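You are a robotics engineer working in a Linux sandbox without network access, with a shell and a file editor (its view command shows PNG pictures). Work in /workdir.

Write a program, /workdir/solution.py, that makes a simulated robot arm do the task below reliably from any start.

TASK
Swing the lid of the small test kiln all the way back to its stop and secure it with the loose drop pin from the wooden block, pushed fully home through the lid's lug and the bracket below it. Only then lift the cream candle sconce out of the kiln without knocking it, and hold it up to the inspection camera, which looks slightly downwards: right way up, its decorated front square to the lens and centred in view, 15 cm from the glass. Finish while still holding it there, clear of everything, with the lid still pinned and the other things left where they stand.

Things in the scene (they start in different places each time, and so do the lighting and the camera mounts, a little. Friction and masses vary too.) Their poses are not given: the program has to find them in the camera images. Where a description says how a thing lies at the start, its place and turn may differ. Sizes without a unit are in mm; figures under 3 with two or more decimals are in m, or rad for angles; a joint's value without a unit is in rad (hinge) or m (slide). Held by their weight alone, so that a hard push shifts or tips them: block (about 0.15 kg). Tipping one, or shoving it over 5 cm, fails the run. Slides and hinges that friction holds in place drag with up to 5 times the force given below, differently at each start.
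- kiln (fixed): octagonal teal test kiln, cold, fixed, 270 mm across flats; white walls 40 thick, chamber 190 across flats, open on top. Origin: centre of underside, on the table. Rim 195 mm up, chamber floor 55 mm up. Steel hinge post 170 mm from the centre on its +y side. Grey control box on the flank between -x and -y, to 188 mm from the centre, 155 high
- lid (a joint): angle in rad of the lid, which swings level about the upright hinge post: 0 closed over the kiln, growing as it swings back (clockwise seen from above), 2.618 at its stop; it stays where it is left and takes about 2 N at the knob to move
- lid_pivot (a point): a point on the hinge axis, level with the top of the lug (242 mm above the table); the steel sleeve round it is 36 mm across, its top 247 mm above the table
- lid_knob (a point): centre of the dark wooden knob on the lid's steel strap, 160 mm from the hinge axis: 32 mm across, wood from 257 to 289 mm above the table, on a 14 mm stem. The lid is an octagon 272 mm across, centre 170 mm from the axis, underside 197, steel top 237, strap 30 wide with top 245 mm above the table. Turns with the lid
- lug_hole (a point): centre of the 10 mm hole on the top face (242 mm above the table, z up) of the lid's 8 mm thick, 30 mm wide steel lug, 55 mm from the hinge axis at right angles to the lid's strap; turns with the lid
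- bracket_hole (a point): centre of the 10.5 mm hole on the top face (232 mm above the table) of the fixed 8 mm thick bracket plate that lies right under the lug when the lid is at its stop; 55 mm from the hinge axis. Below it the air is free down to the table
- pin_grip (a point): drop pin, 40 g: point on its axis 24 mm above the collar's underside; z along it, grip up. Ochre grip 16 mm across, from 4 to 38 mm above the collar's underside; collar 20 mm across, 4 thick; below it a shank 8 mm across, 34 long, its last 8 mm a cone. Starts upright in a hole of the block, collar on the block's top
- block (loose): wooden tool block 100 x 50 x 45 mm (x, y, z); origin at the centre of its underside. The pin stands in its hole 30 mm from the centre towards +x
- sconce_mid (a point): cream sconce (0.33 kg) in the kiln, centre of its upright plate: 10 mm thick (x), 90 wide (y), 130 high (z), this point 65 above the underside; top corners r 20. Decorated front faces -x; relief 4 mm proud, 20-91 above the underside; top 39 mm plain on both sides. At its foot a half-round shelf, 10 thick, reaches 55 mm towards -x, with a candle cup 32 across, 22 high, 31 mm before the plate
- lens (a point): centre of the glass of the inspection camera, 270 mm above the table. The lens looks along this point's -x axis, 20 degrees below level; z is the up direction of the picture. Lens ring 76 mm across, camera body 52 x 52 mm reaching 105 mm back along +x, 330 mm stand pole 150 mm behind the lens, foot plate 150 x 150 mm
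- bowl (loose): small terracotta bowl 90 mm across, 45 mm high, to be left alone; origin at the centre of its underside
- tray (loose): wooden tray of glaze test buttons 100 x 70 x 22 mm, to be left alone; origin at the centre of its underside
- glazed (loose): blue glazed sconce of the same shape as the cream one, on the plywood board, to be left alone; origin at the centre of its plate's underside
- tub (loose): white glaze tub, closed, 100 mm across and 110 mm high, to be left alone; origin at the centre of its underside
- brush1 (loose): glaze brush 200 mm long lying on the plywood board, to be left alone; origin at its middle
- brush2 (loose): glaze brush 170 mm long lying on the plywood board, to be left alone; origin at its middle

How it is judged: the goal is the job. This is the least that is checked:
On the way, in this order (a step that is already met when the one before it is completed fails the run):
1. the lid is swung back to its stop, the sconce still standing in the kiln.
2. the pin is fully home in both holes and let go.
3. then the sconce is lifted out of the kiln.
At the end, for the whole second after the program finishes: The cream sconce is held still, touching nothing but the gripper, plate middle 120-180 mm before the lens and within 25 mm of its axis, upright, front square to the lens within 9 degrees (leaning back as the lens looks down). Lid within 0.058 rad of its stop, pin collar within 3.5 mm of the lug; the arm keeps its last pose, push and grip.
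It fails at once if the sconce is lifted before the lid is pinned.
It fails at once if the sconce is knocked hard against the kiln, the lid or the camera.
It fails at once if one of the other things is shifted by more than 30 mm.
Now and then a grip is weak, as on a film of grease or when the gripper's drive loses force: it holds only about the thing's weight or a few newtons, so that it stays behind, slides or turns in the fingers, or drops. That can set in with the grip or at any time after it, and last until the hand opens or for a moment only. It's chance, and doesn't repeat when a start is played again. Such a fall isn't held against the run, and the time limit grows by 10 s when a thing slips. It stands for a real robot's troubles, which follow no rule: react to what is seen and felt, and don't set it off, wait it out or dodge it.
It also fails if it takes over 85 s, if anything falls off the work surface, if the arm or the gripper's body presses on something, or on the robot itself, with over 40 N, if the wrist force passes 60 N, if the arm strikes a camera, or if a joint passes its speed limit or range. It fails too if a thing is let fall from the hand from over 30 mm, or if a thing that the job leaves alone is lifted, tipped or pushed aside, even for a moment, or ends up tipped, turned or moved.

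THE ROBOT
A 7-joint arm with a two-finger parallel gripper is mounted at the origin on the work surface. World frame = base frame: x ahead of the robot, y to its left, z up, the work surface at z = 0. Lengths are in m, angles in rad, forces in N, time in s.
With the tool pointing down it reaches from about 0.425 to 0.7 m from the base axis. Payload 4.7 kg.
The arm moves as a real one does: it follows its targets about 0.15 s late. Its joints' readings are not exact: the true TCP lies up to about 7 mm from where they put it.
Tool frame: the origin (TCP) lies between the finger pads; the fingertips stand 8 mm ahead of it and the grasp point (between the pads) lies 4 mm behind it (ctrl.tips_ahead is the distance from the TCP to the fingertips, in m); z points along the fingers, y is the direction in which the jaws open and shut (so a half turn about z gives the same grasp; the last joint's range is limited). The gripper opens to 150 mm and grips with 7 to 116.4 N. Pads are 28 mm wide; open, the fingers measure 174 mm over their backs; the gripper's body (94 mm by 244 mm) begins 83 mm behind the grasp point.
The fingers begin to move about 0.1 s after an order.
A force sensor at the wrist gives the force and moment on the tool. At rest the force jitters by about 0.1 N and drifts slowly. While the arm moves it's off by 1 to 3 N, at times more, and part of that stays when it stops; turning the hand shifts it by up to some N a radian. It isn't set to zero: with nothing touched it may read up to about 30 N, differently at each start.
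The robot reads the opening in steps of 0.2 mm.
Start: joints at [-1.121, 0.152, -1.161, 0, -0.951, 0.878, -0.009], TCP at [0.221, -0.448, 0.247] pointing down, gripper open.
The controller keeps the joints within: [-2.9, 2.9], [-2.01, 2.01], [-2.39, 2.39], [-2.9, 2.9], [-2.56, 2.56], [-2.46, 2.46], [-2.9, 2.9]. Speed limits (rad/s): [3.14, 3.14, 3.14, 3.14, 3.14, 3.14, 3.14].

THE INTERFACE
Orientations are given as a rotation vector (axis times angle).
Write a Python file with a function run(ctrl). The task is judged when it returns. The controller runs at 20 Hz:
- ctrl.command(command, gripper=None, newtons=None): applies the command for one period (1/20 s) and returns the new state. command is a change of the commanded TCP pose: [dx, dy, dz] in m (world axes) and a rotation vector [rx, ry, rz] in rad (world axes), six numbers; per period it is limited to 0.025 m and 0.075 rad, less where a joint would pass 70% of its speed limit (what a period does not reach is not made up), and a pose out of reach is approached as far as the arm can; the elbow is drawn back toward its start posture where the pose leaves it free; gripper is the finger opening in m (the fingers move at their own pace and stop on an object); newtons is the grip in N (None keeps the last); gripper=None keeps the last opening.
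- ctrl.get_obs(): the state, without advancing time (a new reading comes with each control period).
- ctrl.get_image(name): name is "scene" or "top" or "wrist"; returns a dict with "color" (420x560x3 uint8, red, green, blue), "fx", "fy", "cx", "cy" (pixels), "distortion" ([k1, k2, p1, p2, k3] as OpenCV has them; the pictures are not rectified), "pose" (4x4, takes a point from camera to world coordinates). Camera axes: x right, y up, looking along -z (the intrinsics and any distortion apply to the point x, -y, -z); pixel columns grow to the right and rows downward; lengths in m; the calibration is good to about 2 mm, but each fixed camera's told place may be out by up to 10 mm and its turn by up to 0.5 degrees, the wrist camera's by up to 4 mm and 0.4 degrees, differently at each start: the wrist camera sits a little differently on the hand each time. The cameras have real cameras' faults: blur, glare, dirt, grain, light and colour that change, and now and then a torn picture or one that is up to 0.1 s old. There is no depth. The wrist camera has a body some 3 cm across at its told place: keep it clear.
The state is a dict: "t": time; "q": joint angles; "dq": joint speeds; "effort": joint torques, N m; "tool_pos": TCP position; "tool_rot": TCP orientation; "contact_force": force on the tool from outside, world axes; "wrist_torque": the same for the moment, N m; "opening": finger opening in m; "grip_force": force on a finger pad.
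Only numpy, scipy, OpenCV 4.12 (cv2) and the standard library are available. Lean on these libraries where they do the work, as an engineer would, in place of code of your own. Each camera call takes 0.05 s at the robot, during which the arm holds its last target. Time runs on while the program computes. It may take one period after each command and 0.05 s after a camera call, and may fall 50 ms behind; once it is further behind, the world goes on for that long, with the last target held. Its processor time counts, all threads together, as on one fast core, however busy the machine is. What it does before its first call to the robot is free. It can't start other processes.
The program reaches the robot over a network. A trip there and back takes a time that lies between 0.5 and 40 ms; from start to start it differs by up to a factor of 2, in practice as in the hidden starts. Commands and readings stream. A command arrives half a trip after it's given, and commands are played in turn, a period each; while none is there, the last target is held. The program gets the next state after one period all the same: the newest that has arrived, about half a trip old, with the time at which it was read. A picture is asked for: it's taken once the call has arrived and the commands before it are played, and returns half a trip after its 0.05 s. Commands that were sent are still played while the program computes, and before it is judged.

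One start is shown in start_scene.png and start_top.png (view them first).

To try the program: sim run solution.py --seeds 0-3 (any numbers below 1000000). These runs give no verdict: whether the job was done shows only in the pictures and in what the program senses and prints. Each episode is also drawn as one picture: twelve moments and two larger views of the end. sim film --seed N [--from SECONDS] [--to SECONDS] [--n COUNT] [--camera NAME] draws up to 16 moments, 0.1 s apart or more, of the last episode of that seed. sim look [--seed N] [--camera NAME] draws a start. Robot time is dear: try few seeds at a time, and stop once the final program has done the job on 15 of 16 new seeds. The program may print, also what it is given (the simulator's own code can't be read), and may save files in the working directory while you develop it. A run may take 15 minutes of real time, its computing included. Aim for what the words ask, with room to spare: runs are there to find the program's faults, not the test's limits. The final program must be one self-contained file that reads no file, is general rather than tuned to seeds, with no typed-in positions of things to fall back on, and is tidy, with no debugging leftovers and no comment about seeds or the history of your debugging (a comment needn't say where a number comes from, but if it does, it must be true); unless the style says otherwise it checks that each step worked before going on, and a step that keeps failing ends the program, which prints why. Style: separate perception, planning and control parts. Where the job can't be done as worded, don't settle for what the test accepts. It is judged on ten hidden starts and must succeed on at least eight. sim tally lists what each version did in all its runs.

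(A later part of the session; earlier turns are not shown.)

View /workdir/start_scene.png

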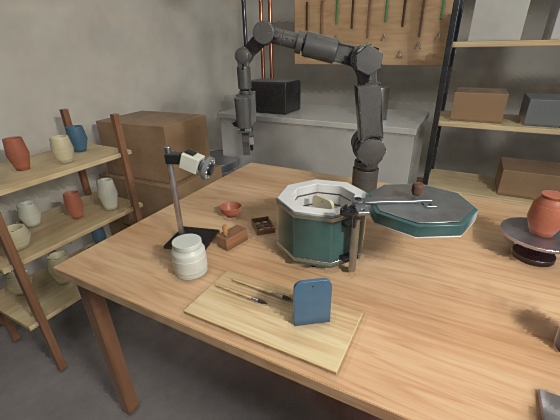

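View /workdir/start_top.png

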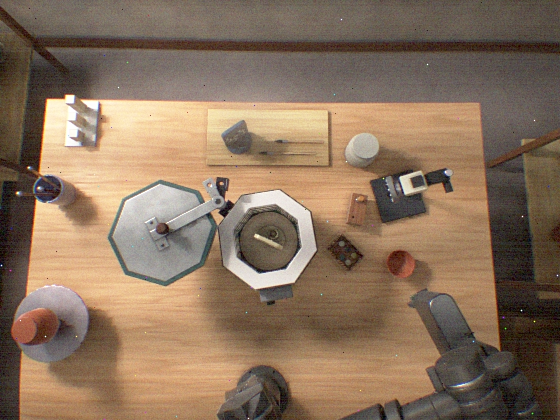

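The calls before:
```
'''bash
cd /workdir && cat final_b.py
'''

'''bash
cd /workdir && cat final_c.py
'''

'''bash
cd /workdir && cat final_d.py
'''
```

```text


# ---------------------------------------------------------------- perception: the things

RIM, FIXTURE, LID, LUG = rim_outline(), fixture_outline(), lid_outline(), lug_outline()
PIN, WHOLE_PIN, STAND, FINGERS = pin_outline(), whole_pin_outline(), stand_outline(), finger_outline()
BLOCK_WITH_PIN = block_outline() + PIN.at(pose((PIN_OFFSET, 0, BLOCK_TOP)))
PLATE, SCONCE = plate_outline(BRIGHT, 0.004), whole_sconce_outline(0.004)
SCONCE_FROM_ABOVE = PLATE[PLATE.points[:, 2] > 0.092] + shelf_outline()

# Parts of the hand that hide some of the wrist picture, in the tool frame.
CAMERA_BRACKET = np.array([(x, y, z) for y in (-0.015, 0.015) for x, z in ((-0.0628, -0.110), (-0.03, -0.130))])
FINGER_RAIL = np.array([(x, y, -0.087) for y in (-0.09, 0.09) for x in (-0.017, 0.03)])

# The part of the bench within the arm's reach, and a grid of cells over it.
WORK_CENTRE, WORK_HALF, CELL = (0.55, 0.0, 0.0), (0.30, 0.62), 0.002
GRID = np.stack(np.meshgrid(*(np.arange(c - h - 0.05, c + h + 0.05, CELL) for c, h in zip(WORK_CENTRE, WORK_HALF)),
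                            [0.0], indexing="ij"), axis=-1)[:, :, 0]
RED, YELLOW, OCHRE = np.float32([[1, -1, 0], [0, 1, -1], [1, 1, -1.5]])

# Ways to lie on a level surface, as turns from upright.
PIN_RESTS = [turn(-angle * Y) for angle in (np.pi / 2 + 0.06, np.pi / 2 - 0.23)]
SCONCE_RESTS = [np.eye(3), turn(np.pi / 2 * Y), turn(-(np.pi / 2 + 0.39) * Y)]


def kiln_model(hinge):
    """hinge is (x, y, z, yaw, lid angle)."""
    return FIXTURE.at(level_pose(*hinge[:4])) + LID.at(lid_frame(hinge, hinge[4]))


def find_kiln(view):
    """Hinge place, kiln yaw and lid angle from the overhead view."""
    place = search(view, RIM, WORK_CENTRE, WORK_HALF, angles(9, 0, np.pi / 9), 0.006)[0]
    place, _ = refine([view], level_model(RIM), place, (0.01, 0.01, 1e-5, 0.1))
    guesses = []
    for yaw in place[3] + angles(8):
        foot = place[:3] + HINGE_OFFSET * heading(yaw + np.pi / 2)
        fixed = view.support(FIXTURE.at(level_pose(*foot, yaw)))
        guesses += [(np.r_[foot, yaw, angle], fixed + view.support(LID[::3].at(lid_frame((*foot, yaw), angle))))
                    for angle in np.linspace(0, LID_STOP, 66)]
    guesses.sort(key=lambda guess: -guess[1])
    return best_of([refine([view], kiln_model, guess, (0.01, 0.01, 0.003, 0.05, 0.1))
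                    for guess, _ in guesses[:3]])


def find_stand(view):
    places = search(view, STAND, WORK_CENTRE, WORK_HALF, angles(48), 0.006, 2)
    return best_of([refine([view], level_model(STAND), place, (0.01, 0.01, 0.003, 0.1))
                    for place in places])


def from_above(view, height):
    """The logarithm of the colours on the level plane at height, one value per grid cell."""
    return view.sample(np.log(view.colour.astype(np.float32) + view.floor), view.project(GRID + height * Z))


def blur(cells, size):
    return cv2.GaussianBlur(cells, (0, 0), size / CELL)


def block_cues(view):
    """(map, spot on the block, weight): an evenly reddish top, an ochre pin and a dark spare hole."""
    top = from_above(view, BLOCK_TOP)
    shade, redness = blur(top[..., 1], 0.0015), blur(top @ RED, 0.003)
    hole = np.min([cv2.morphologyEx(shade, cv2.MORPH_BLACKHAT, np.ones(shape, np.uint8))
                   for shape in ((1, 9), (9, 1))], axis=0)
    ochre = from_above(view, BLOCK_TOP + PIN_TOP) @ OCHRE
    pin = np.clip((blur(ochre, 0.003) - blur(ochre, 0.012)) / 0.12, -1, 1)
    excess = redness - cv2.medianBlur(np.uint8(np.clip(redness * 400, 0, 255)), 91) / np.float32(400)
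    red = np.clip(np.minimum(excess, 0.25 - excess) / 0.05, -2, 1)
    rough = cv2.morphologyEx(shade, cv2.MORPH_GRADIENT, cv2.getStructuringElement(cv2.MORPH_ELLIPSE, (7, 7)))
    wood, bench = blur(red - np.clip(rough / 0.3, 0, 2), 0.004), -blur(np.clip(red, 0, 1), 0.004)
    inside = [(-0.035, -0.012), (-0.01, -0.012), (-0.01, 0.012), (0.005, 0), (-0.02, -0.005)]
    outside = [(-0.07, 0), (0.07, 0), *rectangle(-0.02, 0.02, -0.045, 0.045)]
    return ([(pin, (PIN_OFFSET, 0), 1.0), (np.clip(hole / 0.25, 0, 1), SPARE_HOLE, 1.0)]
            + [(wood, spot, 0.2) for spot in inside] + [(bench, spot, 0.1) for spot in outside])


def find_blocks(view, count=3):
    """Likely places of the block in the overhead view, the best first."""
    cues, border, yaws = block_cues(view), 40, angles(72)
    inner = GRID[border:-border, border:-border]
    rows, columns, _ = inner.shape
    scores = np.zeros((len(yaws), rows, columns), np.float32)
    for score, yaw in zip(scores, yaws):
        for cells, spot, weight in cues:
            i, j, _ = np.round(apply(level_pose(0, 0, 0, yaw), (*spot, 0)) / CELL).astype(int) + border
            score += weight * cells[i:i + rows, j:j + columns]
    best, places = scores.max(axis=0), []
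    for _ in range(count):
        i, j = np.unravel_index(np.argmax(best), best.shape)
        places.append(np.r_[inner[i, j], yaws[np.argmax(scores[:, i, j])]])
        best[level_distance(inner, inner[i, j]) < 0.05] = -np.inf
    return places


def find_clutter(view):
    """(distance map, height) for the reddish low things and for the pale or dark taller ones."""
    redness = blur(from_above(view, 0.03) @ RED, 0.004)
    excess = redness - np.percentile(redness, 60)
    return [(cv2.distanceTransform(np.uint8(free), cv2.DIST_L2, 3) * CELL, height)
            for free, height in ((excess < 0.07, 0.05), (excess > -0.12, 0.115))]


def find_fallen(before, after, colour, size, near, spread):
    """The point on the bench, round about near, where a spot of this colour and size is new."""
    old, new = (blur(from_above(view, 0.01) @ colour, size / 3) for view in (before, after))
    old = np.maximum(cv2.dilate(old - np.median(old), np.ones((5, 5), np.uint8)), 0)
    gain = (new - np.median(new) - old) * np.exp(-0.5 * (level_distance(GRID, near) / spread) ** 2)
    return GRID[np.unravel_index(np.argmax(gain), gain.shape)] + 0.01 * Z


def locate(view, outline, place, half, yaw_half, cell, z_spread):
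    """A level thing's place from a close view, given about where it is."""
    yaws = angles(2 * int(np.ceil(yaw_half / 0.08)) + 1, place[3], yaw_half)
    return best_of([refine([view], level_model(outline), guess, (0.005, 0.005, z_spread, 0.1))
                    for guess in search(view, outline, place[:3], half, yaws, cell, 2)])


def locate_kiln(view, hinge):
    """Hinge place, kiln yaw and lid angle from a close view of the hinge."""
    lid_yaws = hinge[3] + np.pi - np.arange(0, LID_STOP + 0.1, 0.03)
    fits = []
    for *foot, lid_yaw in search(view, LID[LID.points[:, 1] < 0.15], hinge[:3], 0.035, lid_yaws, 0.002, 2):
        guess = np.r_[foot, hinge[3], hinge[3] + np.pi - lid_yaw]
        fits.append(refine([view], kiln_model, guess, (0.005, 0.005, 0.006, 0.03, 0.05), (6, 4, 3, 2, 2)))
    return best_of(fits)


def locate_lug_hole(view, hinge):
    """The lug's hole, from the lug's edges alone."""
    lid = lid_frame(hinge, hinge[4])
    place, support = refine([view], level_model(LUG), (*hinge[:3], azimuth(lid[:3, 0])),
                            (0.003, 0.003, 1e-5, 0.03), (3, 2, 2))
    return apply(level_pose(*place), (LUG_ARM, 0, LUG_TOP)), support


def ochre_lead(view, point):
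    """How much yellower the picture is at point than round about it."""
    logs = np.log(view.colour.astype(np.float32) + view.floor)
    spot, around = (view.sample(logs, view.project(point + np.c_[arc(radius), np.zeros(16)])[None]) @ YELLOW
                    for radius in (0.004, 0.018))
    return np.median(spot) - np.median(around)


def locate_pin_in_block(view, block):
    """The pose of the collar's underside; no support unless an ochre pin stands there."""
    place, block_support = locate(view, BLOCK_WITH_PIN, block, 0.035, 0.32, 0.002, 0.0004)
    foot = apply(level_pose(*place), (PIN_OFFSET, 0, BLOCK_TOP))
    offset, support = refine([view], lambda offset: PIN.at(pose(foot + offset)),
                             (0, 0, 0), (0.001, 0.001, 1e-5), (2, 2))
    present = ochre_lead(view, foot + offset + PIN_TOP * Z) > 0.05
    return pose(foot + offset), present * (block_support + support) / 2


def locate_pin_in_lug(view, hinge):
    """How far the collar stands above the lug (from a slanting view), and the lid's angle."""
    hinge, _ = refine([view], kiln_model, hinge, (0.003, 0.003, 0.001, 0.01, 0.02), (4, 3, 2))
    hole = apply(lid_frame(hinge, hinge[4]), (LUG_ARM, 0, LUG_TOP))
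    offset, support = best_of([refine([view], lambda offset: PIN.at(pose(hole + offset)), (0, 0, height),
                                      (0.0004, 0.0004, 0.006), (3, 2, 2)) for height in (0, 0.008, 0.016, 0.024)])
    present = ochre_lead(view, hole + offset + PIN_TOP * Z) > 0.05
    return (offset[2], hinge[4]), present * support


def locate_sconce_in_kiln(view, floor):
    """The pose of the upright sconce (centre of the plate's underside) on the kiln's floor."""
    place, support = best_of([refine([view], level_model(SCONCE_FROM_ABOVE), guess, (0.005, 0.005, 0.001, 0.1))
                              for guess in search(view, SCONCE_FROM_ABOVE, floor, 0.065, angles(72), 0.002, 3)])
    return level_pose(*place), support


def locate_lying(view, outline, rests, point, half):
    """The pose of a thing that rests in one of the given ways on the surface at point."""
    fits = []
    for rotation in rests:
        points = outline.points @ rotation.T
        rest = pose(-np.r_[points[:, :2].mean(axis=0), points[:, 2].min()], rotation)

        def frame(place, rest=rest):
            return level_pose(*place[:4]) @ pose(rotation=turn((*place[4:], 0))) @ rest

        for guess in search(view, outline.at(rest), point, half, angles(60), 0.0015, 2):
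            place, support = refine([view], lambda place, frame=frame: outline.at(frame(place)), (*guess, 0, 0),
                                    (0.005, 0.005, 0.002, 0.1, 0.02, 0.02))
            fits.append((frame(place), support))
    return best_of(fits)


def slipped(in_hand, slip):
    """The pose in the hand after a slip (slide along z, turn about y) between the pads."""
    return pose(slip[0] * Z, turn(slip[1] * Y)) @ in_hand


def measure_slip(views, hand, in_hand):
    """How the sconce has slid and turned between the pads.

    The wrist view alone shows only the turn; the slide takes a view from the side as well."""
    def model(slip):
        return SCONCE.at(hand @ slipped(in_hand, slip))

    def merit(slip):
        outline = model(slip)
        return np.mean([view.support(outline) for view in views]) - 0.3 * abs(slip[1]) - 2 * slip[0]

    slides, spread = ((0, 0.008, 0.016), 0.01) if len(views) > 1 else ((0,), 1e-5)
    guesses = sorted(((slide, roll) for slide in slides for roll in np.arange(-0.3, 0.3, 0.02)), key=merit)
    return best_of([refine(views, model, guess, (spread, 0.05), (3, 2, 2)) for guess in guesses[-2:]])


def align_with_stand(view, stand):
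    """Shift a fixed camera's told place until it sees the stand where the wrist camera found it."""
    def model(shift):
        return STAND.at(shifted(level_pose(*stand), shift))

    steps = np.arange(-0.024, 0.025, 0.006)
    guess = max((view.frame[:3, :2] @ (a, b) for a in steps for b in steps), key=lambda s: view.support(model(s)))
    shift, support = refine([view], model, guess, (0.004, 0.004, 0.004), (3, 2, 2))
    view.frame = shifted(view.frame, -shift)
    return support


def calibrate_mount(shots, told):
    """The wrist camera's true pose in the tool frame, from the open fingers in its pictures."""
    def mount(error):
        return pose(told[:3, 3] + error[:3], turn(error[3:]) @ told[:3, :3])

    error, support = refine([View(shot, told) for shot in shots],
                            lambda error: FINGERS.at(told @ np.linalg.inv(mount(error))),
                            np.zeros(6), [0.002] * 3 + [0.003] * 3, (10, 6, 4, 2, 2))
    return mount(error), support


class Eyes:
    """Takes pictures and turns them into views."""

    def __init__(self, ctrl):
        self.ctrl = ctrl
        self.told_mount = self.mount = None

    def shot(self, name):
        """The median of three pictures, which removes a torn or stale one and much of the grain."""
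        shots = [self.ctrl.get_image(name) for _ in range(3)]
        a, b, c = (shot["color"] for shot in shots)
        return dict(shots[1], color=np.maximum(np.minimum(a, b), np.minimum(np.maximum(a, b), c)))

    def fixed(self, name):
        return View(self.shot(name))

    def wrist(self, opening, weights=GREY):
        shot = self.shot("wrist")
        hidden = np.zeros(shot["color"].shape[:2], np.uint8)
        own = View(shot, self.mount)
        for part in (*np.split(finger_points(opening), 2), CAMERA_BRACKET, FINGER_RAIL):
            cv2.fillConvexPoly(hidden, cv2.convexHull(np.int32(own.project(part))), 1)
        hidden = cv2.dilate(hidden, np.ones((11, 11), np.uint8)) > 0
        return View(shot, shot["pose"] @ np.linalg.inv(self.told_mount) @ self.mount, hidden, weights)
```

```text

# ---------------------------------------------------------------- planning

SHOULDER = np.array([0.0, 0.0, 0.241])
UPPER_ARM, FOREARM, HAND_LENGTH = 0.3416, 0.4872, 0.354
REACH_SPARE, ROLL_LIMIT = 0.022, 2.82
PERIOD = 0.05
SPIN_RATE, ELBOW_RATE = 1.25, 1.4
TRANSIT_GAP, CLUTTER_TOP = 0.025, 0.11
HAND_BODY = np.vstack([box_points((-0.047, -0.122, -0.21), (0.047, 0.122, -0.087), 0.045),
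                       box_points((-0.095, -0.018, -0.215), (-0.060, 0.018, -0.175), 0.04),
                       box_points((-0.065, -0.018, -0.16), (-0.064, 0.018, -0.085), 0.04),
                       *[np.c_[arc(0.05, count=6), np.full(6, z)] for z in (-0.25, -0.30, -0.35)]])


def hand_pose(grasp_point, yaw, tilt=0.0):
    """Hand pointing down, camera side towards yaw, fingertips tilted towards that side."""
    down = np.c_[-heading(yaw), heading(yaw + np.pi / 2), -Z]
    return pose(grasp_point, down @ turn(-tilt * Y)) @ pose(GRASP_BEHIND_TCP * Z)


def wrist_roll(frames):
    """About where the last joint stands for these hand poses, and the reach left over."""
    axis = frames[..., :3, 2]
    offset = frames[..., :3, 3] - HAND_LENGTH * axis - SHOULDER
    distance = np.linalg.norm(offset, axis=-1)
    cosine = (distance ** 2 + FOREARM ** 2 - UPPER_ARM ** 2) / (2 * distance * FOREARM)
    bend = np.arccos(np.clip(cosine, -1, 1))[..., None]
    sideways = unit(np.cross(Z, offset))
    forearm = unit(offset) * np.cos(bend) + np.cross(sideways, unit(offset)) * np.sin(bend)
    pitch_axis = np.cross(forearm, axis)
    roll = np.arctan2(np.sum(pitch_axis * frames[..., :3, 0], axis=-1),
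                      np.sum(pitch_axis * frames[..., :3, 1], axis=-1))
    return roll, UPPER_ARM + FOREARM - distance


class Obstacles:
    """The tall things on the bench as boxes and upright tubes.

    The hand's body stays above all small things, unless a map of them (clutter) is given."""

    def __init__(self, hinge, stand, clutter=None):
        kiln, lid = kiln_frame(hinge), lid_frame(hinge, hinge[4])
        self.clutter = clutter
        self.tubes = [(kiln[:3, 3], 0.095, 0.147, RIM_TOP),
                      (apply(lid, HINGE_OFFSET * Y), -1, 0.148, 0.246),
                      (apply(lid, KNOB_ARM * Y), -1, KNOB_RADIUS, 0.289),
                      (apply(lid, LUG_ARM * X), -1, 0.025, LUG_TOP + PIN_TOP),
                      (hinge, -1, 0.02, 0.248),
                      (apply(level_pose(*stand), 0.15 * X), -1, 0.05, 0.335)]
        self.boxes = [(lens_frame(stand) @ pose(0.012 * X), (0.013, 0.038, 0.038)),
                      (lens_frame(stand) @ pose(0.075 * X), (0.055, 0.028, 0.034)),
                      (kiln @ level_pose(0, 0, 0, -0.75 * np.pi) @ pose((0.16, 0, 0.075)), (0.03, 0.045, 0.08))]

    def distance(self, points):
        gaps = []
        for centre, inner, outer, top in self.tubes:
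            radius = np.hypot(points[..., 0] - centre[0], points[..., 1] - centre[1])
            side, above = np.maximum(radius - outer, inner - radius), points[..., 2] - top
            gaps.append(np.where((side > 0) & (above > 0), np.hypot(side, above), np.maximum(side, above)))
        for frame, half in self.boxes:
            beyond = np.abs((points - frame[:3, 3]) @ frame[:3, :3]) - half
            gaps.append(np.linalg.norm(np.maximum(beyond, 0), axis=-1) + np.minimum(beyond.max(axis=-1), 0))
        for distances, top in self.clutter or ():
            cells = np.clip(((points - GRID[0, 0])[..., :2] / CELL).astype(int), 0, np.array(distances.shape) - 1)
            gaps.append(np.maximum(distances[cells[..., 0], cells[..., 1]], points[..., 2] - top))
        return np.min(gaps, axis=0)

    def gap(self, frames, extra):
        """Least distance from the hand's body and the extra tool-frame points, for each pose."""
        points = np.vstack([HAND_BODY, extra]) @ frames[:, :3, :3].transpose(0, 2, 1) + frames[:, None, :3, 3]
        floor = points[:, :len(HAND_BODY), 2].min(axis=1) - (0.0 if self.clutter else CLUTTER_TOP - 0.01)
        return np.minimum(self.distance(points).min(axis=1), floor)

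    def penalty(self, frames, extra):
        """The cost of each pose: infinite if out of reach or in collision, else higher if tight."""
        roll, spare = wrist_roll(frames)
        reachable = (np.abs(roll) < ROLL_LIMIT) & (spare > REACH_SPARE) & (spare < 0.48)
        gap = np.zeros(len(frames))
        if reachable.any():
            gap[reachable] = self.gap(frames[reachable], extra)
        return np.where(gap > 0.002, 150 * np.maximum(TRANSIT_GAP + 0.005 - gap, 0), np.inf)


def lowest(frames, points):
    """The height of the lowest of the tool-frame points, for each pose."""
    return (frames[..., 2, :3] @ points.T).min(axis=-1) + frames[..., 2, 3]


def to_track(frame):
    """A pose as position, yaw and lean; blending these keeps the last joint within its range."""
    lean = Rotation.align_vectors([frame[:3, 2]], [-Z])[0]
    bearing = azimuth(frame[:3, 3] - HAND_LENGTH * frame[:3, 2])
    yaw = bearing + wrap(azimuth(lean.inv().apply(-frame[:3, 0])) - bearing)
    return np.r_[frame[:3, 3], yaw, lean.as_rotvec()[:2]]


def from_track(track):
    rotations = (Rotation.from_rotvec(np.c_[track[:, 4:], np.zeros(len(track))])
                 * Rotation.from_rotvec(np.outer(track[:, 3], Z)))
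    frames = np.tile(np.eye(4), (len(track), 1, 1))
    frames[:, :3, :3], frames[:, :3, 3] = rotations.as_matrix() @ np.diag([-1.0, 1.0, -1.0]), track[:, :3]
    return frames


def trajectory(waypoints, speed, ramp=0.4):
    """One pose per control period through the waypoints, with rounded corners and soft ends."""
    corners = [to_track(frame) for frame in waypoints]
    track = np.vstack([np.linspace(a, b, 8, endpoint=False) for a, b in zip(corners, corners[1:])] + corners[-1:])
    elbow = np.sqrt(10 * np.maximum(wrist_roll(from_track(track))[1], 0))
    legs = np.diff(track, axis=0)
    spans = np.max([np.linalg.norm(legs[:, :3], axis=1) / speed, np.linalg.norm(legs[:, 3:], axis=1) / SPIN_RATE,
                    np.abs(np.diff(elbow)) / ELBOW_RATE], axis=0)
    times = np.r_[0, np.cumsum(spans + 1e-6)]
    window = np.hanning(round(ramp / PERIOD) + 3)[1:-1]
    clock = np.arange(1 - len(window), np.ceil(times[-1] / PERIOD) + len(window)) * PERIOD
    return from_track(np.array([np.convolve(np.interp(clock, times, column), window / window.sum(), "valid")
                                for column in track.T]).T[1:])


def raised(frame, height, direction):
    """The pose moved along direction up to height, and towards the base if reach needs it."""
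    frame = shifted(frame, direction * max(height - frame[2, 3], 0) / direction[2])
    while wrist_roll(frame)[1] < REACH_SPARE + 0.005 and np.hypot(*frame[:2, 3]) > 0.3:
        frame = shifted(frame, -0.01 * heading(azimuth(frame[:3, 3])))
    return frame


def route(start, goal, obstacles, extra, speed, ramp):
    """The shortest of some ways from start to goal that keeps clear of the obstacles."""
    ways = [[start, goal]]
    for height in (0.20, 0.27, 0.33, 0.38, 0.43):
        for slanted in (False, True):
            up, over = (raised(frame, height, unit(Z - slanted * 3 * frame[:3, 2])) for frame in (start, goal))
            inner = [shifted(frame, -0.10 * heading(azimuth(frame[:3, 3]))) for frame in (up, over)]
            ways += [[start, up, goal], [start, over, goal], [start, up, over, goal], [start, up, *inner, over, goal]]

    def length(way):
        return round(sum(np.linalg.norm(b[:3, 3] - a[:3, 3]) for a, b in zip(way, way[1:])), 4)

    ends = np.array([start, goal])
    end_gaps, end_heights = obstacles.gap(ends, extra), lowest(ends, extra)
    best, best_margin = None, -0.012
    for _, way in sorted({length(way): way for way in ways}.items()):
        frames = trajectory(way, speed, ramp)
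        roll, spare = wrist_roll(frames)
        if np.abs(roll).max() > ROLL_LIMIT + 0.04 or spare.min() < REACH_SPARE / 3:
            continue
        checked = frames[::2]
        away = np.linalg.norm(checked[:, None, :3, 3] - ends[:, :3, 3], axis=-1)
        wanted_gap = np.minimum((end_gaps - 0.002 + 0.15 * away).min(axis=1), TRANSIT_GAP)
        near_end = level_distance(checked[:, None, :3, 3], ends[:, :3, 3]) < 0.10
        wanted_height = np.minimum(np.where(near_end, end_heights - 0.01, np.inf).min(axis=1), CLUTTER_TOP + 0.01)
        margin = min((obstacles.gap(checked, extra) - wanted_gap).min(), (lowest(checked, extra) - wanted_height).min())
        if margin >= 0:
            return frames
        if margin > best_margin:
            best, best_margin = frames, margin
    if best is None:
        raise StepFailed("there is no clear way for the arm")
    return best


def cheapest(options, costs, obstacles, extra):
    """The hand pose with the least cost, counting reach and clearance."""
    costs = np.asarray(costs) + obstacles.penalty(np.array(options), extra)
    if np.isinf(costs.min()):
        raise StepFailed("there is no reachable and clear pose for the hand")
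    return options[np.argmin(costs)]


def viewpoint(point, distance, mount, obstacles, extra, yaw, tilt):
    """A hand pose near yaw and tilt whose camera has point in the free upper part of its picture."""
    sight = unit(mount[:3, :3] @ [0, 0.25, -1])
    options, costs = [], []
    for turned in angles(16):
        for tilted in (0, 0.12, 0.24, 0.36, -0.12, -0.24):
            frame = hand_pose((0, 0, 0), yaw + turned, tilt + tilted)
            for back in (0, 0.04, 0.08, 0.14):
                options.append(shifted(frame, point - apply(frame, mount[:3, 3] + (distance + back) * sight)))
                costs.append(abs(turned) + 2 * abs(tilted) + 10 * back)
    return cheapest(options, costs, obstacles, extra)


@dataclass
class Grasp:
    hand: np.ndarray
    width: float
    cost: float
    on_surface: bool = False

    @property
    def opening(self):
        return self.width + 0.028


def kept_above(hand, surface):
    """The hand pose, raised if need be to keep the fingertips above the surface."""
    return shifted(hand, max(surface + 0.001 - lowest(hand, finger_points(0.0)), 0) * Z)


def pin_grasps(pin):
    """Grasps on the pin's grip: from above if it stands, from above and behind if it lies."""
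    grip = apply(pin, PIN_GRIP * Z)
    if pin[2, 2] > 0.9:
        return [Grasp(hand_pose(grip, azimuth(grip) + turned, tilt), PIN_WIDTH, 0.4 * abs(turned) + 1.5 * abs(tilt))
                for tilt in np.radians([0, 8, 14, 20, 26, 32, -8, -14, -20, -26]) for turned in angles(24)]
    surface, to_tip = pin[2, 3] - 0.010, azimuth(-pin[:3, 2])
    point = apply(pin, (PIN_GRIP + 0.002) * Z)
    return [Grasp(kept_above(hand_pose(point, to_tip + flip, tilt * np.cos(flip)), surface),
                  PIN_WIDTH, abs(tilt - 0.75), True) for flip in (0, np.pi) for tilt in (0.55, 0.65, 0.75, 0.85)]


def sconce_grasps(sconce):
    """Grasps on the plain top of the plate: by its faces if it stands, by its side edges if it lies."""
    if sconce[2, 2] > 0.9:
        return [Grasp(sconce @ hand_pose(PLATE_GRASP * Z, yaw), PLATE_THICKNESS, 0) for yaw in (np.pi / 2, -np.pi / 2)]
    surface = apply(sconce, SCONCE_BODY)[:, 2].min()
    hands = [sconce @ hand_pose(0.095 * Z, yaw, side * tilt)
             for yaw in (0, np.pi) for side in (1, -1) for tilt in (0.6, 0.75, 0.9, 1.05, 1.2)]
    return [Grasp(kept_above(hand, surface), PLATE_WIDTH, 1 + hand[2, 2], True) for hand in hands if hand[2, 2] < -0.65]


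def plan_transfer(thing, body, grasps, goals, obstacles, lift):
    """The cheapest grasp on the thing, and the goal to go with it.

    goals are (pose of the thing, cost, height above it from which it is approached)."""
    poses, goal_costs, heights = (np.array(column) for column in zip(*goals))
    above = np.array([pose(height * Z) for height in heights])
    hands, fingers = np.array([grasp.hand for grasp in grasps]), finger_points(grasps[0].opening)
    costs = np.array([grasp.cost for grasp in grasps]) + np.maximum(
        obstacles.penalty(hands, fingers), obstacles.penalty(pose(lift * Z) @ hands, fingers))
    best, best_cost = None, np.inf
    for index in np.argsort(costs):
        if costs[index] >= best_cost:
            break
        in_hand = np.linalg.inv(hands[index]) @ thing
        ends = poses @ np.linalg.inv(in_hand)
        extra = apply(in_hand, body)
        totals = (costs[index] + goal_costs + 0.1 * np.abs(wrist_roll(ends)[0])
                  + 0.1 * np.maximum(obstacles.penalty(ends, extra), obstacles.penalty(above @ ends, extra)))
        if totals.min() < best_cost:
            best, best_cost = (grasps[index], np.argmin(totals)), totals.min()
    if best is None:
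        raise StepFailed("there is no reachable and clear grasp")
    return best


# ---------------------------------------------------------------- control

# The pose that the controller holds when the program starts.
START_POSE = pose((0.221, -0.448, 0.247), hand_pose((0, 0, 0), -1.112)[:3, :3])


class Arm:
    """Streams hand poses to the controller and watches the force at the wrist and the grip."""

    def __init__(self, ctrl):
        self.ctrl = ctrl
        self.state = ctrl.get_obs()
        self.target = START_POSE
        self.forces = [np.array(self.state["contact_force"])]
        self.zero = self.forces[0]
        self.opening, self.newtons = self.state["opening"], None
        self.holding = False

    @property
    def frame(self):
        return pose(self.state["tool_pos"], turn(self.state["tool_rot"]))

    @property
    def force(self):
        return self.forces[-1] - self.zero

    @property
    def grip_is_weak(self):
        return self.holding and self.state["grip_force"] < 0.92 * self.newtons

    def step(self, target=None, trim=0.0):
        """One period towards target; trim adds to the command without moving the target."""
        target = self.target if target is None else target
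        change = np.r_[target[:3, 3] - self.target[:3, 3], turn_between(self.target, target)]
        self.state = self.ctrl.command(change + trim, gripper=self.opening, newtons=self.newtons)
        self.target = target
        self.forces = self.forces[-2:] + [np.array(self.state["contact_force"])]
        if self.holding and self.state["opening"] < 0.004:
            self.holding = False
            raise Setback("it slipped out of the fingers")

    def wait(self, seconds):
        for _ in range(round(seconds / PERIOD)):
            self.step()

    def tare(self):
        self.zero = np.mean(self.forces, axis=0)

    def settle(self, tolerance):
        """Wait for rest at the target, making up for motion that the controller left out."""
        slow = stuck = 0
        for _ in range(80):
            before = self.frame
            self.step()
            frame = self.frame
            error = np.r_[self.target[:3, 3] - frame[:3, 3], turn_between(frame, self.target)]
            distance, angle = np.linalg.norm(error[:3]), np.linalg.norm(error[3:])
            moved = np.linalg.norm(frame[:3, 3] - before[:3, 3]) + 0.2 * np.linalg.norm(turn_between(before, frame))
            slow, stuck = (slow + 1) * (moved < 0.0005), (stuck + 1) * (moved < 0.00015)
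            if slow >= 2 and distance < tolerance and angle < 0.015:
                return
            if stuck >= 8:
                parts = int(max(distance / 0.002, angle / 0.01)) + 1
                for _ in range(parts):
                    self.step(trim=error / parts)
                stuck = 0
        if distance > tolerance + 0.004 or angle > 0.05:
            raise StepFailed("the arm does not reach its pose")

    def follow(self, frames, limit, until=lambda: False):
        """Run a trajectory, unless the force passes limit or until() comes true; True if it got through."""
        for frame in frames:
            self.step(frame)
            if np.linalg.norm(self.force) > limit or until():
                self.give_way()
                return False
        return True

    def give_way(self):
        """Take back the lead that the target has on the arm."""
        self.glide(self.frame, 0.4, ramp=0.0)
        self.wait(0.1)

    def glide(self, goal, speed, ramp=0.3):
        for frame in trajectory([self.target, goal], speed, ramp=ramp):
            self.step(frame)

    def reach(self, goal, speed, limit):
        """Move straight to goal, feeling for contact until the arm has caught up; True if it got there."""
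        return self.follow([*trajectory([self.target, goal], speed, 0.3), goal, goal, goal], limit)

    def feel_down(self, height, speed, limit):
        """Go down to height, yielding to side forces; True if something stops the hand first."""
        while self.target[2, 3] > height:
            side = self.force * (X + Y)
            give = unit(side) * np.clip(np.linalg.norm(side) - 1.5, 0, 5) * 0.0001
            pace = speed * np.clip(1.3 - np.linalg.norm(self.force) / limit, 0.3, 1)
            self.step(shifted(self.target, give - pace * PERIOD * Z))
            if self.force[2] > limit or np.linalg.norm(self.force) > 2 * limit:
                self.give_way()
                return True
        return False

    def fingers(self, opening, newtons=None):
        """Move the fingers and wait until they stop; returns the opening they reach."""
        self.opening, self.newtons, self.holding = opening, newtons or self.newtons, False
        self.wait(0.2)
        for _ in range(30):
            before = self.state["opening"]
            self.wait(0.1)
            if abs(self.state["opening"] - before) < 0.0005:
                break
        return self.state["opening"]

    def grip(self, width, newtons):
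        """Close on a thing of this width; True if it is there and the pads press as told."""
        self.holding = abs(self.fingers(0.0, newtons) - width) < 0.003
        return self.holding and not self.grip_is_weak
```

```text


# ---------------------------------------------------------------- the job

PIN_FORCE, SCONCE_FORCE = 40.0, 80.0
FAST, CARRYING = 0.45, 0.25
ATTEMPTS = 4


class Job:
    def __init__(self, ctrl):
        self.arm, self.eyes = Arm(ctrl), Eyes(ctrl)
        self.overhead = self.hinge = self.stand = self.blocks = self.hole = self.clutter = None
        self.held = NOTHING

    def say(self, text):
        print(f"{self.arm.state['t']:5.1f} s  {text}")

    @property
    def obstacles(self):
        return Obstacles(self.hinge, self.stand, self.clutter)

    @property
    def extra(self):
        """The points that move with the hand's body: the fingers and the thing they hold."""
        return np.vstack([finger_points(max(self.arm.opening, 0.02)), self.held])

    @property
    def bench_level(self):
        """The height at which the joint readings put the bench."""
        return (self.hinge[2] + self.stand[2]) / 2

    # Moves that all steps share.

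    def travel(self, goal, speed=FAST, ramp=0.5, tolerance=0.0035):
        self.arm.tare()
        if not self.arm.follow(route(self.arm.target, goal, self.obstacles, self.extra, speed, ramp), 30.0):
            raise StepFailed("the hand met something on its way")
        self.arm.settle(tolerance)

    def point_camera(self, point, distance, tilt=0.0, turned=0.0):
        self.travel(viewpoint(point, distance, self.eyes.mount, self.obstacles, self.extra,
                              azimuth(point) + turned, tilt), tolerance=0.006)

    def inspect(self, point, distance, fit, enough, tilt=0.0, turns=(0.0, 0.6, -0.6), weights=GREY):
        """What fit makes of a wrist view of point, from other sides if need be; None if never clear."""
        for turned in turns:
            self.point_camera(point, distance, tilt, turned)
            result, support = fit(self.eyes.wrist(self.arm.state["opening"], weights))
            if support > enough:
                return result
        return None

    def take(self, thing, body, grasp, newtons):
        """Grasp the thing; returns its pose in the hand."""
        arm = self.arm
        arm.opening = grasp.opening
        self.travel(shifted(grasp.hand, 0.045 * Z))
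        arm.tare()
        if not arm.reach(shifted(grasp.hand, grasp.on_surface * 0.008 * Z), 0.1, 8.0):
            raise Setback("the fingers met something on their way down")
        arm.settle(0.0015)
        if grasp.on_surface:
            arm.tare()
            arm.feel_down(grasp.hand[2, 3] - 0.005, 0.015, 3.0)
            arm.glide(shifted(arm.target, 0.0015 * Z), 0.05, 0.1)
        along_pads = apply(np.linalg.inv(grasp.hand), arm.frame[:3, 3]) * (X + Z)
        for _ in range(2):
            if arm.grip(grasp.width, newtons):
                in_hand = pose(-along_pads) @ np.linalg.inv(grasp.hand) @ thing
                self.held = apply(in_hand, body)
                return in_hand
            self.say("the grip is weak or empty")
            arm.fingers(grasp.opening)
        raise Setback("the fingers get no firm grip")

    def lift(self, waypoints, speed):
        """Lift the held thing, and put it straight back if the grip weakens on the way."""
        arm = self.arm
        start = arm.target
        arm.tare()
        frames = trajectory([start, *waypoints], speed, 0.6)
        if arm.follow(frames, 15.0, until=lambda: arm.grip_is_weak):
            return
        self.lower(start)
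        raise Setback("the grip weakened or the thing caught while lifting")

    def lower(self, hand):
        """Stand the held thing down; it may hang lower in the fingers than hand allows for."""
        arm = self.arm
        arm.glide(shifted(hand, (arm.target[2, 3] - hand[2, 3]) * Z), 0.1, 0.2)
        arm.tare()
        if arm.target[2, 3] < hand[2, 3] + 0.03 or arm.reach(shifted(hand, 0.03 * Z), 0.15, 8.0):
            arm.feel_down(hand[2, 3] - 0.006, 0.025, 5.0)

    def let_go(self):
        arm = self.arm
        arm.fingers(min(max(arm.state["opening"] + 0.028, 0.04), 0.15))
        self.held = NOTHING
        arm.glide(raised(arm.target, min(arm.target[2, 3] + 0.045, 0.36), Z), 0.2)

    def search_bench(self, colour, size, near, spread):
        """Park the arm and find a fallen thing from above; returns the point on the bench behind it."""
        self.travel(START_POSE, tolerance=0.02)
        view = self.eyes.fixed("top")
        view.frame = self.overhead.frame
        self.clutter = self.clutter or find_clutter(self.overhead)
        return find_fallen(self.overhead, view, colour, size, near, spread)

    # Finding the things.

    def survey(self):
        for _ in range(ATTEMPTS):
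            self.overhead = self.eyes.fixed("top")
            (self.hinge, kiln), (self.stand, stand) = find_kiln(self.overhead), find_stand(self.overhead)
            if kiln > 0.25 and stand > 0.4:
                break
        else:
            raise StepFailed("the overhead camera shows no kiln or no inspection camera")
        self.arm.step()
        shots = [self.eyes.shot("wrist")]
        self.arm.step()
        self.eyes.told_mount = self.eyes.mount = np.linalg.inv(self.arm.frame) @ shots[0]["pose"]
        camera = apply(lens_frame(self.stand), 0.05 * X)
        self.point_camera(camera, 0.27, 0.12)
        self.eyes.mount, support = calibrate_mount([*shots, self.eyes.shot("wrist")], self.eyes.told_mount)
        if support < 0.4:
            raise StepFailed("the wrist camera does not show the fingers")
        stand = self.inspect(camera, 0.27, lambda view: locate(view, STAND, self.stand, 0.03, 0.08, 0.003, 0.004),
                             0.35, 0.12)
        if stand is None:
            raise StepFailed("the wrist camera does not show the inspection camera")
        self.overhead.frame = shifted(self.overhead.frame, (stand - self.stand)[:3] * (X + Y))
        self.stand, self.blocks = stand, find_blocks(self.overhead)
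        self.say("found the kiln and the inspection camera")

    # Step 1: the lid.

    def look_at_hinge(self):
        def fit(view):
            hinge, support = locate_kiln(view, self.hinge)
            hole, lug_support = locate_lug_hole(view, hinge)
            return (hinge, hole), min(support, lug_support)

        found = self.inspect(apply(lid_frame(self.hinge, LID_STOP), (0.03, 0, LUG_TOP)), 0.29, fit, 0.38, 0.24)
        if found is None:
            raise StepFailed("the wrist camera does not show the hinge")
        self.hinge, self.hole = found

    def push_lid(self):
        """Push the knob round with the closed fingers until the force rises at the stop."""
        arm, hinge = self.arm, self.hinge

        def pusher(angle):
            lid = lid_frame(hinge, angle)
            return hand_pose(apply(lid, (-KNOB_RADIUS - 0.016, KNOB_ARM, 0.277)), azimuth(lid[:3, 0]), 0.2)

        angle, speed, drags = hinge[4] - 0.012 / KNOB_ARM, 0.0, []
        self.travel(shifted(pusher(angle), 0.04 * Z), tolerance=0.004)
        arm.tare()
        if arm.reach(pusher(angle), 0.12, 10.0):
            arm.wait(0.1)
            arm.tare()
            while angle < LID_STOP + 0.14:
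                wanted = 0.07 if hinge[4] + 0.02 < angle < LID_STOP - 0.04 else 0.02
                speed += np.clip(wanted - speed, -0.015, 0.01)
                angle += speed * PERIOD / KNOB_ARM
                arm.step(pusher(angle))
                push = -arm.force @ lid_frame(hinge, angle)[:3, 0]
                if hinge[4] + 0.1 < angle < LID_STOP - 0.02:
                    drags.append(push)
                if push > 26 or (angle > LID_STOP - 0.02 and push > 7 + (np.median(drags) if drags else 10)):
                    break
            arm.glide(pusher(angle - 0.08), 0.1)
        arm.glide(shifted(arm.target, -0.04 * arm.target[:3, 2]), 0.25)
        self.hinge = np.r_[hinge[:4], min(angle, LID_STOP)]

    def open_lid(self):
        self.arm.opening, self.arm.newtons = 0.0, 20.0
        self.look_at_hinge()
        for _ in range(ATTEMPTS):
            self.push_lid()
            self.look_at_hinge()
            if self.hinge[4] > LID_STOP - 0.025:
                self.say(f"the lid is at its stop ({self.hinge[4]:.3f} rad)")
                return
        raise StepFailed("the lid does not reach its stop")

    # Step 2: the pin.

    def pin_in_block(self):
        for turned in (0.0, 0.6):
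            for block in self.blocks:
                block = np.r_[block[:2], self.bench_level, block[3]]
                pin = self.inspect(apply(level_pose(*block), (0.01, 0, BLOCK_TOP)), 0.28,
                                   lambda view, block=block: locate_pin_in_block(view, block), 0.4, turns=[turned])
                if pin is not None:
                    self.blocks = [block]
                    return pin
        return None

    def fallen_pin(self, near):
        point, eye = self.search_bench(YELLOW, 0.012, near, 0.35), self.overhead.eye
        lid, kiln = apply(lid_frame(self.hinge, LID_STOP), HINGE_OFFSET * Y), kiln_frame(self.hinge)[:3, 3]
        surface = np.r_[point[:2], self.bench_level]
        for centre, top in ((kiln, RIM_TOP), (lid, 0.237)):
            higher = eye + (point - eye) * (top + 0.008 - eye[2]) / (point - eye)[2]
            if level_distance(higher, centre) < 0.14:
                surface = np.r_[higher[:2], top + self.hinge[2]]
        return self.inspect(surface, 0.27, lambda view: locate_lying(view, WHOLE_PIN, PIN_RESTS, surface, 0.045),
                            0.5, weights=BLUISH)

    def find_pin(self, lost_at):
        pin = None
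        if lost_at is None or level_distance(lost_at, self.blocks[0]) < 0.07:
            pin = self.pin_in_block()
        if pin is None and lost_at is not None:
            pin = self.fallen_pin(lost_at)
        if pin is None:
            raise StepFailed("the pin is not to be seen where the hand can take it")
        return pin

    def insert_pin(self, home):
        """Feel the held pin into the lug; returns how far short of the hand pose home it stopped."""
        arm = self.arm
        self.travel(shifted(home, (PIN_SHANK + 0.025) * Z))
        arm.tare()
        arm.reach(shifted(home, (PIN_SHANK + 0.005) * Z), 0.04, 5.0)
        # A pin that has turned between the pads is off along them, so the search reaches farthest that way.
        along = unit(np.cross(home[:3, 1], Z))
        offsets = [(0, 0), *arc(0.0045, count=6), *[(side * far, 0) for far in (0.009, 0.014, 0.019) for side in (1, -1)]]
        for a, b in offsets:
            if a or b or arm.force[2] > 3:
                arm.glide(shifted(arm.target, 0.007 * Z), 0.05, 0.1)
                arm.glide(shifted(home, a * along + b * home[:3, 1] + (arm.target - home)[2, 3] * Z), 0.05, 0.1)
            arm.settle(0.001)
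            arm.tare()
            arm.feel_down(home[2, 3] - 0.015, 0.024, 7.0)
            short = arm.frame[2, 3] - home[2, 3]
            if short < PIN_SHANK - 0.013:
                return short
            self.say("the pin missed the hole")
        raise StepFailed("the pin does not find the hole")

    def carry_pin(self, pin):
        """Bring the pin to the lug and push it in; returns how far short of home it stopped."""
        over = PIN_SHANK + 0.025
        goals = [(level_pose(*(self.hole + over * Z), yaw), 0.0, 0.0) for yaw in angles(24)]
        grasp, goal = plan_transfer(pin, PIN_BODY[1:], pin_grasps(pin), goals, self.obstacles, 0.05)
        in_hand = self.take(pin, PIN_BODY, grasp, PIN_FORCE)
        self.lift([shifted(self.arm.target, 0.022 * Z)], 0.08)
        if not self.arm.reach(shifted(self.arm.target, (0.07 if grasp.on_surface else 0.028) * Z), 0.12, 15.0):
            raise StepFailed("the pin is caught")
        return self.insert_pin(shifted(goals[goal][0], -over * Z) @ np.linalg.inv(in_hand))

    def press_pin(self):
        """Press on the pin's top with the closed fingers; returns how high its collar then stands."""
        arm = self.arm
        arm.opening, arm.newtons = 0.0, 20.0
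        top = self.hole + PIN_TOP * Z
        tilts = (0.0, 0.06, 0.12, 0.18)
        hands = [hand_pose(top, azimuth(top), tilt) @ pose(-0.012 * Z) for tilt in tilts]
        hover = cheapest([shifted(hand, 0.03 * Z) for hand in hands], tilts, self.obstacles, self.extra)
        self.travel(hover, tolerance=0.002)
        arm.tare()
        arm.feel_down(hover[2, 3] - 0.038, 0.025, 10.0)
        height = arm.frame[2, 3] - (hover[2, 3] - 0.03)
        arm.glide(hover, 0.2)
        return height

    def pin_is_home(self, short):
        """Look at the pin in the lug, and press it down if it looks or felt (short) high."""
        seen = self.inspect(self.hole + 0.02 * Z, 0.27, lambda view: locate_pin_in_lug(view, self.hinge),
                            0.33, 0.45, turns=(0.0, 0.6))
        if seen is None:
            return False
        height, lid_angle = seen
        if lid_angle < LID_STOP - 0.05:
            raise StepFailed("the lid has left its stop")
        if (height < 0.005 and short < 0.0025) or any(self.press_pin() < 0.003 for _ in range(2)):
            return True
        raise StepFailed("the pin does not go fully home")

    def pin_lid(self):
        lost_at = None
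        for _ in range(ATTEMPTS):
            self.arm.opening = 0.044
            pin, short = self.find_pin(lost_at), np.inf
            try:
                short = self.carry_pin(pin)
            except Setback as setback:
                self.say(f"pin: {setback}")
            lost_at = self.arm.frame[:3, 3]
            self.let_go()
            if level_distance(lost_at, self.hole) < 0.04 and self.pin_is_home(short):
                self.clutter = None
                self.say("the pin is home")
                return
        raise StepFailed("the pin keeps slipping")

    # Step 3: the sconce.

    @property
    def kiln_floor(self):
        return apply(kiln_frame(self.hinge), KILN_FLOOR * Z)

    @property
    def show_pose(self):
        """The sconce's pose before the lens."""
        return lens_frame(self.stand) @ pose(-SHOW_DISTANCE * X, turn(np.pi * Z)) @ pose(-PLATE_HEIGHT / 2 * Z)

    def standing_places(self, near):
        """Goals that stand the sconce up in the kiln or, where there is a map of it, on the bench."""
        spots = [(self.kiln_floor, 0.17)]
        if self.clutter:
            spots += [(np.r_[spot, self.bench_level], 0.09)
                      for spot in [near[:2], *arc(0.06, near[:2], count=8), *arc(0.13, near[:2], count=12)]]
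        return [(level_pose(*spot, self.stand[3] + np.pi + turned) @ pose(0.01 * X),
                 5 + abs(turned) + 5 * level_distance(spot, near), above)
                for spot, above in spots for turned in angles(8)]

    def find_sconce(self, last_at):
        floor, sconce = self.kiln_floor, None
        if level_distance(last_at, floor) < 0.14:
            sconce = self.inspect(floor + PLATE_HEIGHT * Z, 0.29, lambda view: locate_sconce_in_kiln(view, floor), 0.5)
        if sconce is None:
            point = np.r_[self.search_bench(-RED, 0.04, last_at, 0.15)[:2], self.bench_level]
            sconce = self.inspect(point, 0.36, lambda view: locate_lying(view, SCONCE, SCONCE_RESTS, point, 0.06),
                                  0.45, weights=BLUISH)
        if sconce is None:
            raise StepFailed("the sconce is not to be seen where the hand can take it")
        return sconce

    def lift_sconce(self, sconce):
        hand, floor = self.arm.target, self.kiln_floor
        if level_distance(sconce[:3, 3], floor) > 0.1:
            self.lift([shifted(hand, 0.11 * Z)], 0.12)
            return
        to_middle = (floor - apply(sconce, -0.01 * X)) * (X + Y)
        self.lift([shifted(hand, 0.02 * Z), shifted(hand, to_middle + 0.08 * Z),
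                   shifted(hand, to_middle + 0.165 * Z)], 0.12)

    def stand_sconce(self, goal, in_hand):
        place, _, above = goal
        hand = place @ np.linalg.inv(in_hand)
        self.travel(shifted(hand, above * Z), CARRYING, 0.7)
        self.lower(hand)

    def look_at_grip(self, in_hand):
        """The sconce's slip (slide, turn) in the fingers, from the wrist and scene cameras."""
        views, side = [self.eyes.wrist(self.arm.state["opening"])], self.eyes.fixed("scene")
        if align_with_stand(side, self.stand) > 0.3:
            views.append(side)
        self.arm.step()
        slip, support = measure_slip(views, self.arm.frame, in_hand)
        return slip if support > 0.25 else None

    def present(self, in_hand):
        """Hold the sconce before the lens, making up for slip. Returns its pose in the hand if it
        keeps slipping, and None once it is steady there."""
        believed = in_hand
        for _ in range(ATTEMPTS):
            self.held = apply(believed, SCONCE_BODY)
            self.travel(self.show_pose @ np.linalg.inv(believed), CARRYING, 0.7, 0.003)
            first, slip = self.look_at_grip(believed), self.look_at_grip(believed)
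            if first is None or slip is None:
                self.say("the sconce is hard to see in the fingers")
                continue
            steady = np.all(np.abs(slip - first) < (0.004, 0.02))
            if steady and slip[0] < 0.008 and abs(slip[1]) < 0.05:
                self.arm.wait(0.1)
                return None
            self.say(f"the sconce has slid {slip[0] * 1000:.0f} mm and turned {np.degrees(slip[1]):.0f} degrees")
            if slip[0] > 0.008 or abs(slip[1]) > 0.05:
                believed = slipped(believed, (max(slip[0], 0), slip[1]))
            if not steady and self.arm.grip_is_weak:
                break
        return believed

    def carry_sconce(self, sconce):
        """Take the sconce to the lens; False if it was stood down for a better grip instead."""
        goals = [(self.show_pose, 0.0, 0.0), *self.standing_places(sconce[:3, 3])]
        grasp, goal = plan_transfer(sconce, SCONCE_BODY, sconce_grasps(sconce), goals, self.obstacles, 0.165)
        in_hand = self.take(sconce, SCONCE_BODY, grasp, SCONCE_FORCE)
        self.lift_sconce(sconce)
        if goal == 0:
            in_hand = self.present(in_hand)
            if in_hand is None:
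                return True
            self.clutter = self.clutter or find_clutter(self.overhead)
            goals = self.standing_places(self.show_pose[:3, 3])
            held = Grasp(self.arm.target, grasp.width, 0)
            _, goal = plan_transfer(held.hand @ in_hand, SCONCE_BODY, [held], goals, self.obstacles, 0.0)
        self.say("standing the sconce down for a new grip")
        self.stand_sconce(goals[goal], in_hand)
        return False

    def show_sconce(self):
        last_at = self.kiln_floor
        for _ in range(ATTEMPTS + 1):
            self.arm.opening = 0.04
            sconce = self.find_sconce(last_at)
            try:
                if self.carry_sconce(sconce):
                    self.say("the sconce is held before the lens")
                    return
            except Setback as setback:
                self.say(f"sconce: {setback}")
            last_at = self.arm.frame[:3, 3]
            self.let_go()
        raise StepFailed("the sconce keeps slipping")


def run(ctrl):
    job = Job(ctrl)
    try:
        job.survey()
        job.open_lid()
        job.pin_lid()
        job.show_sconce()
    except StepFailed as failure:
        job.say(f"stopped: {failure}")
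```

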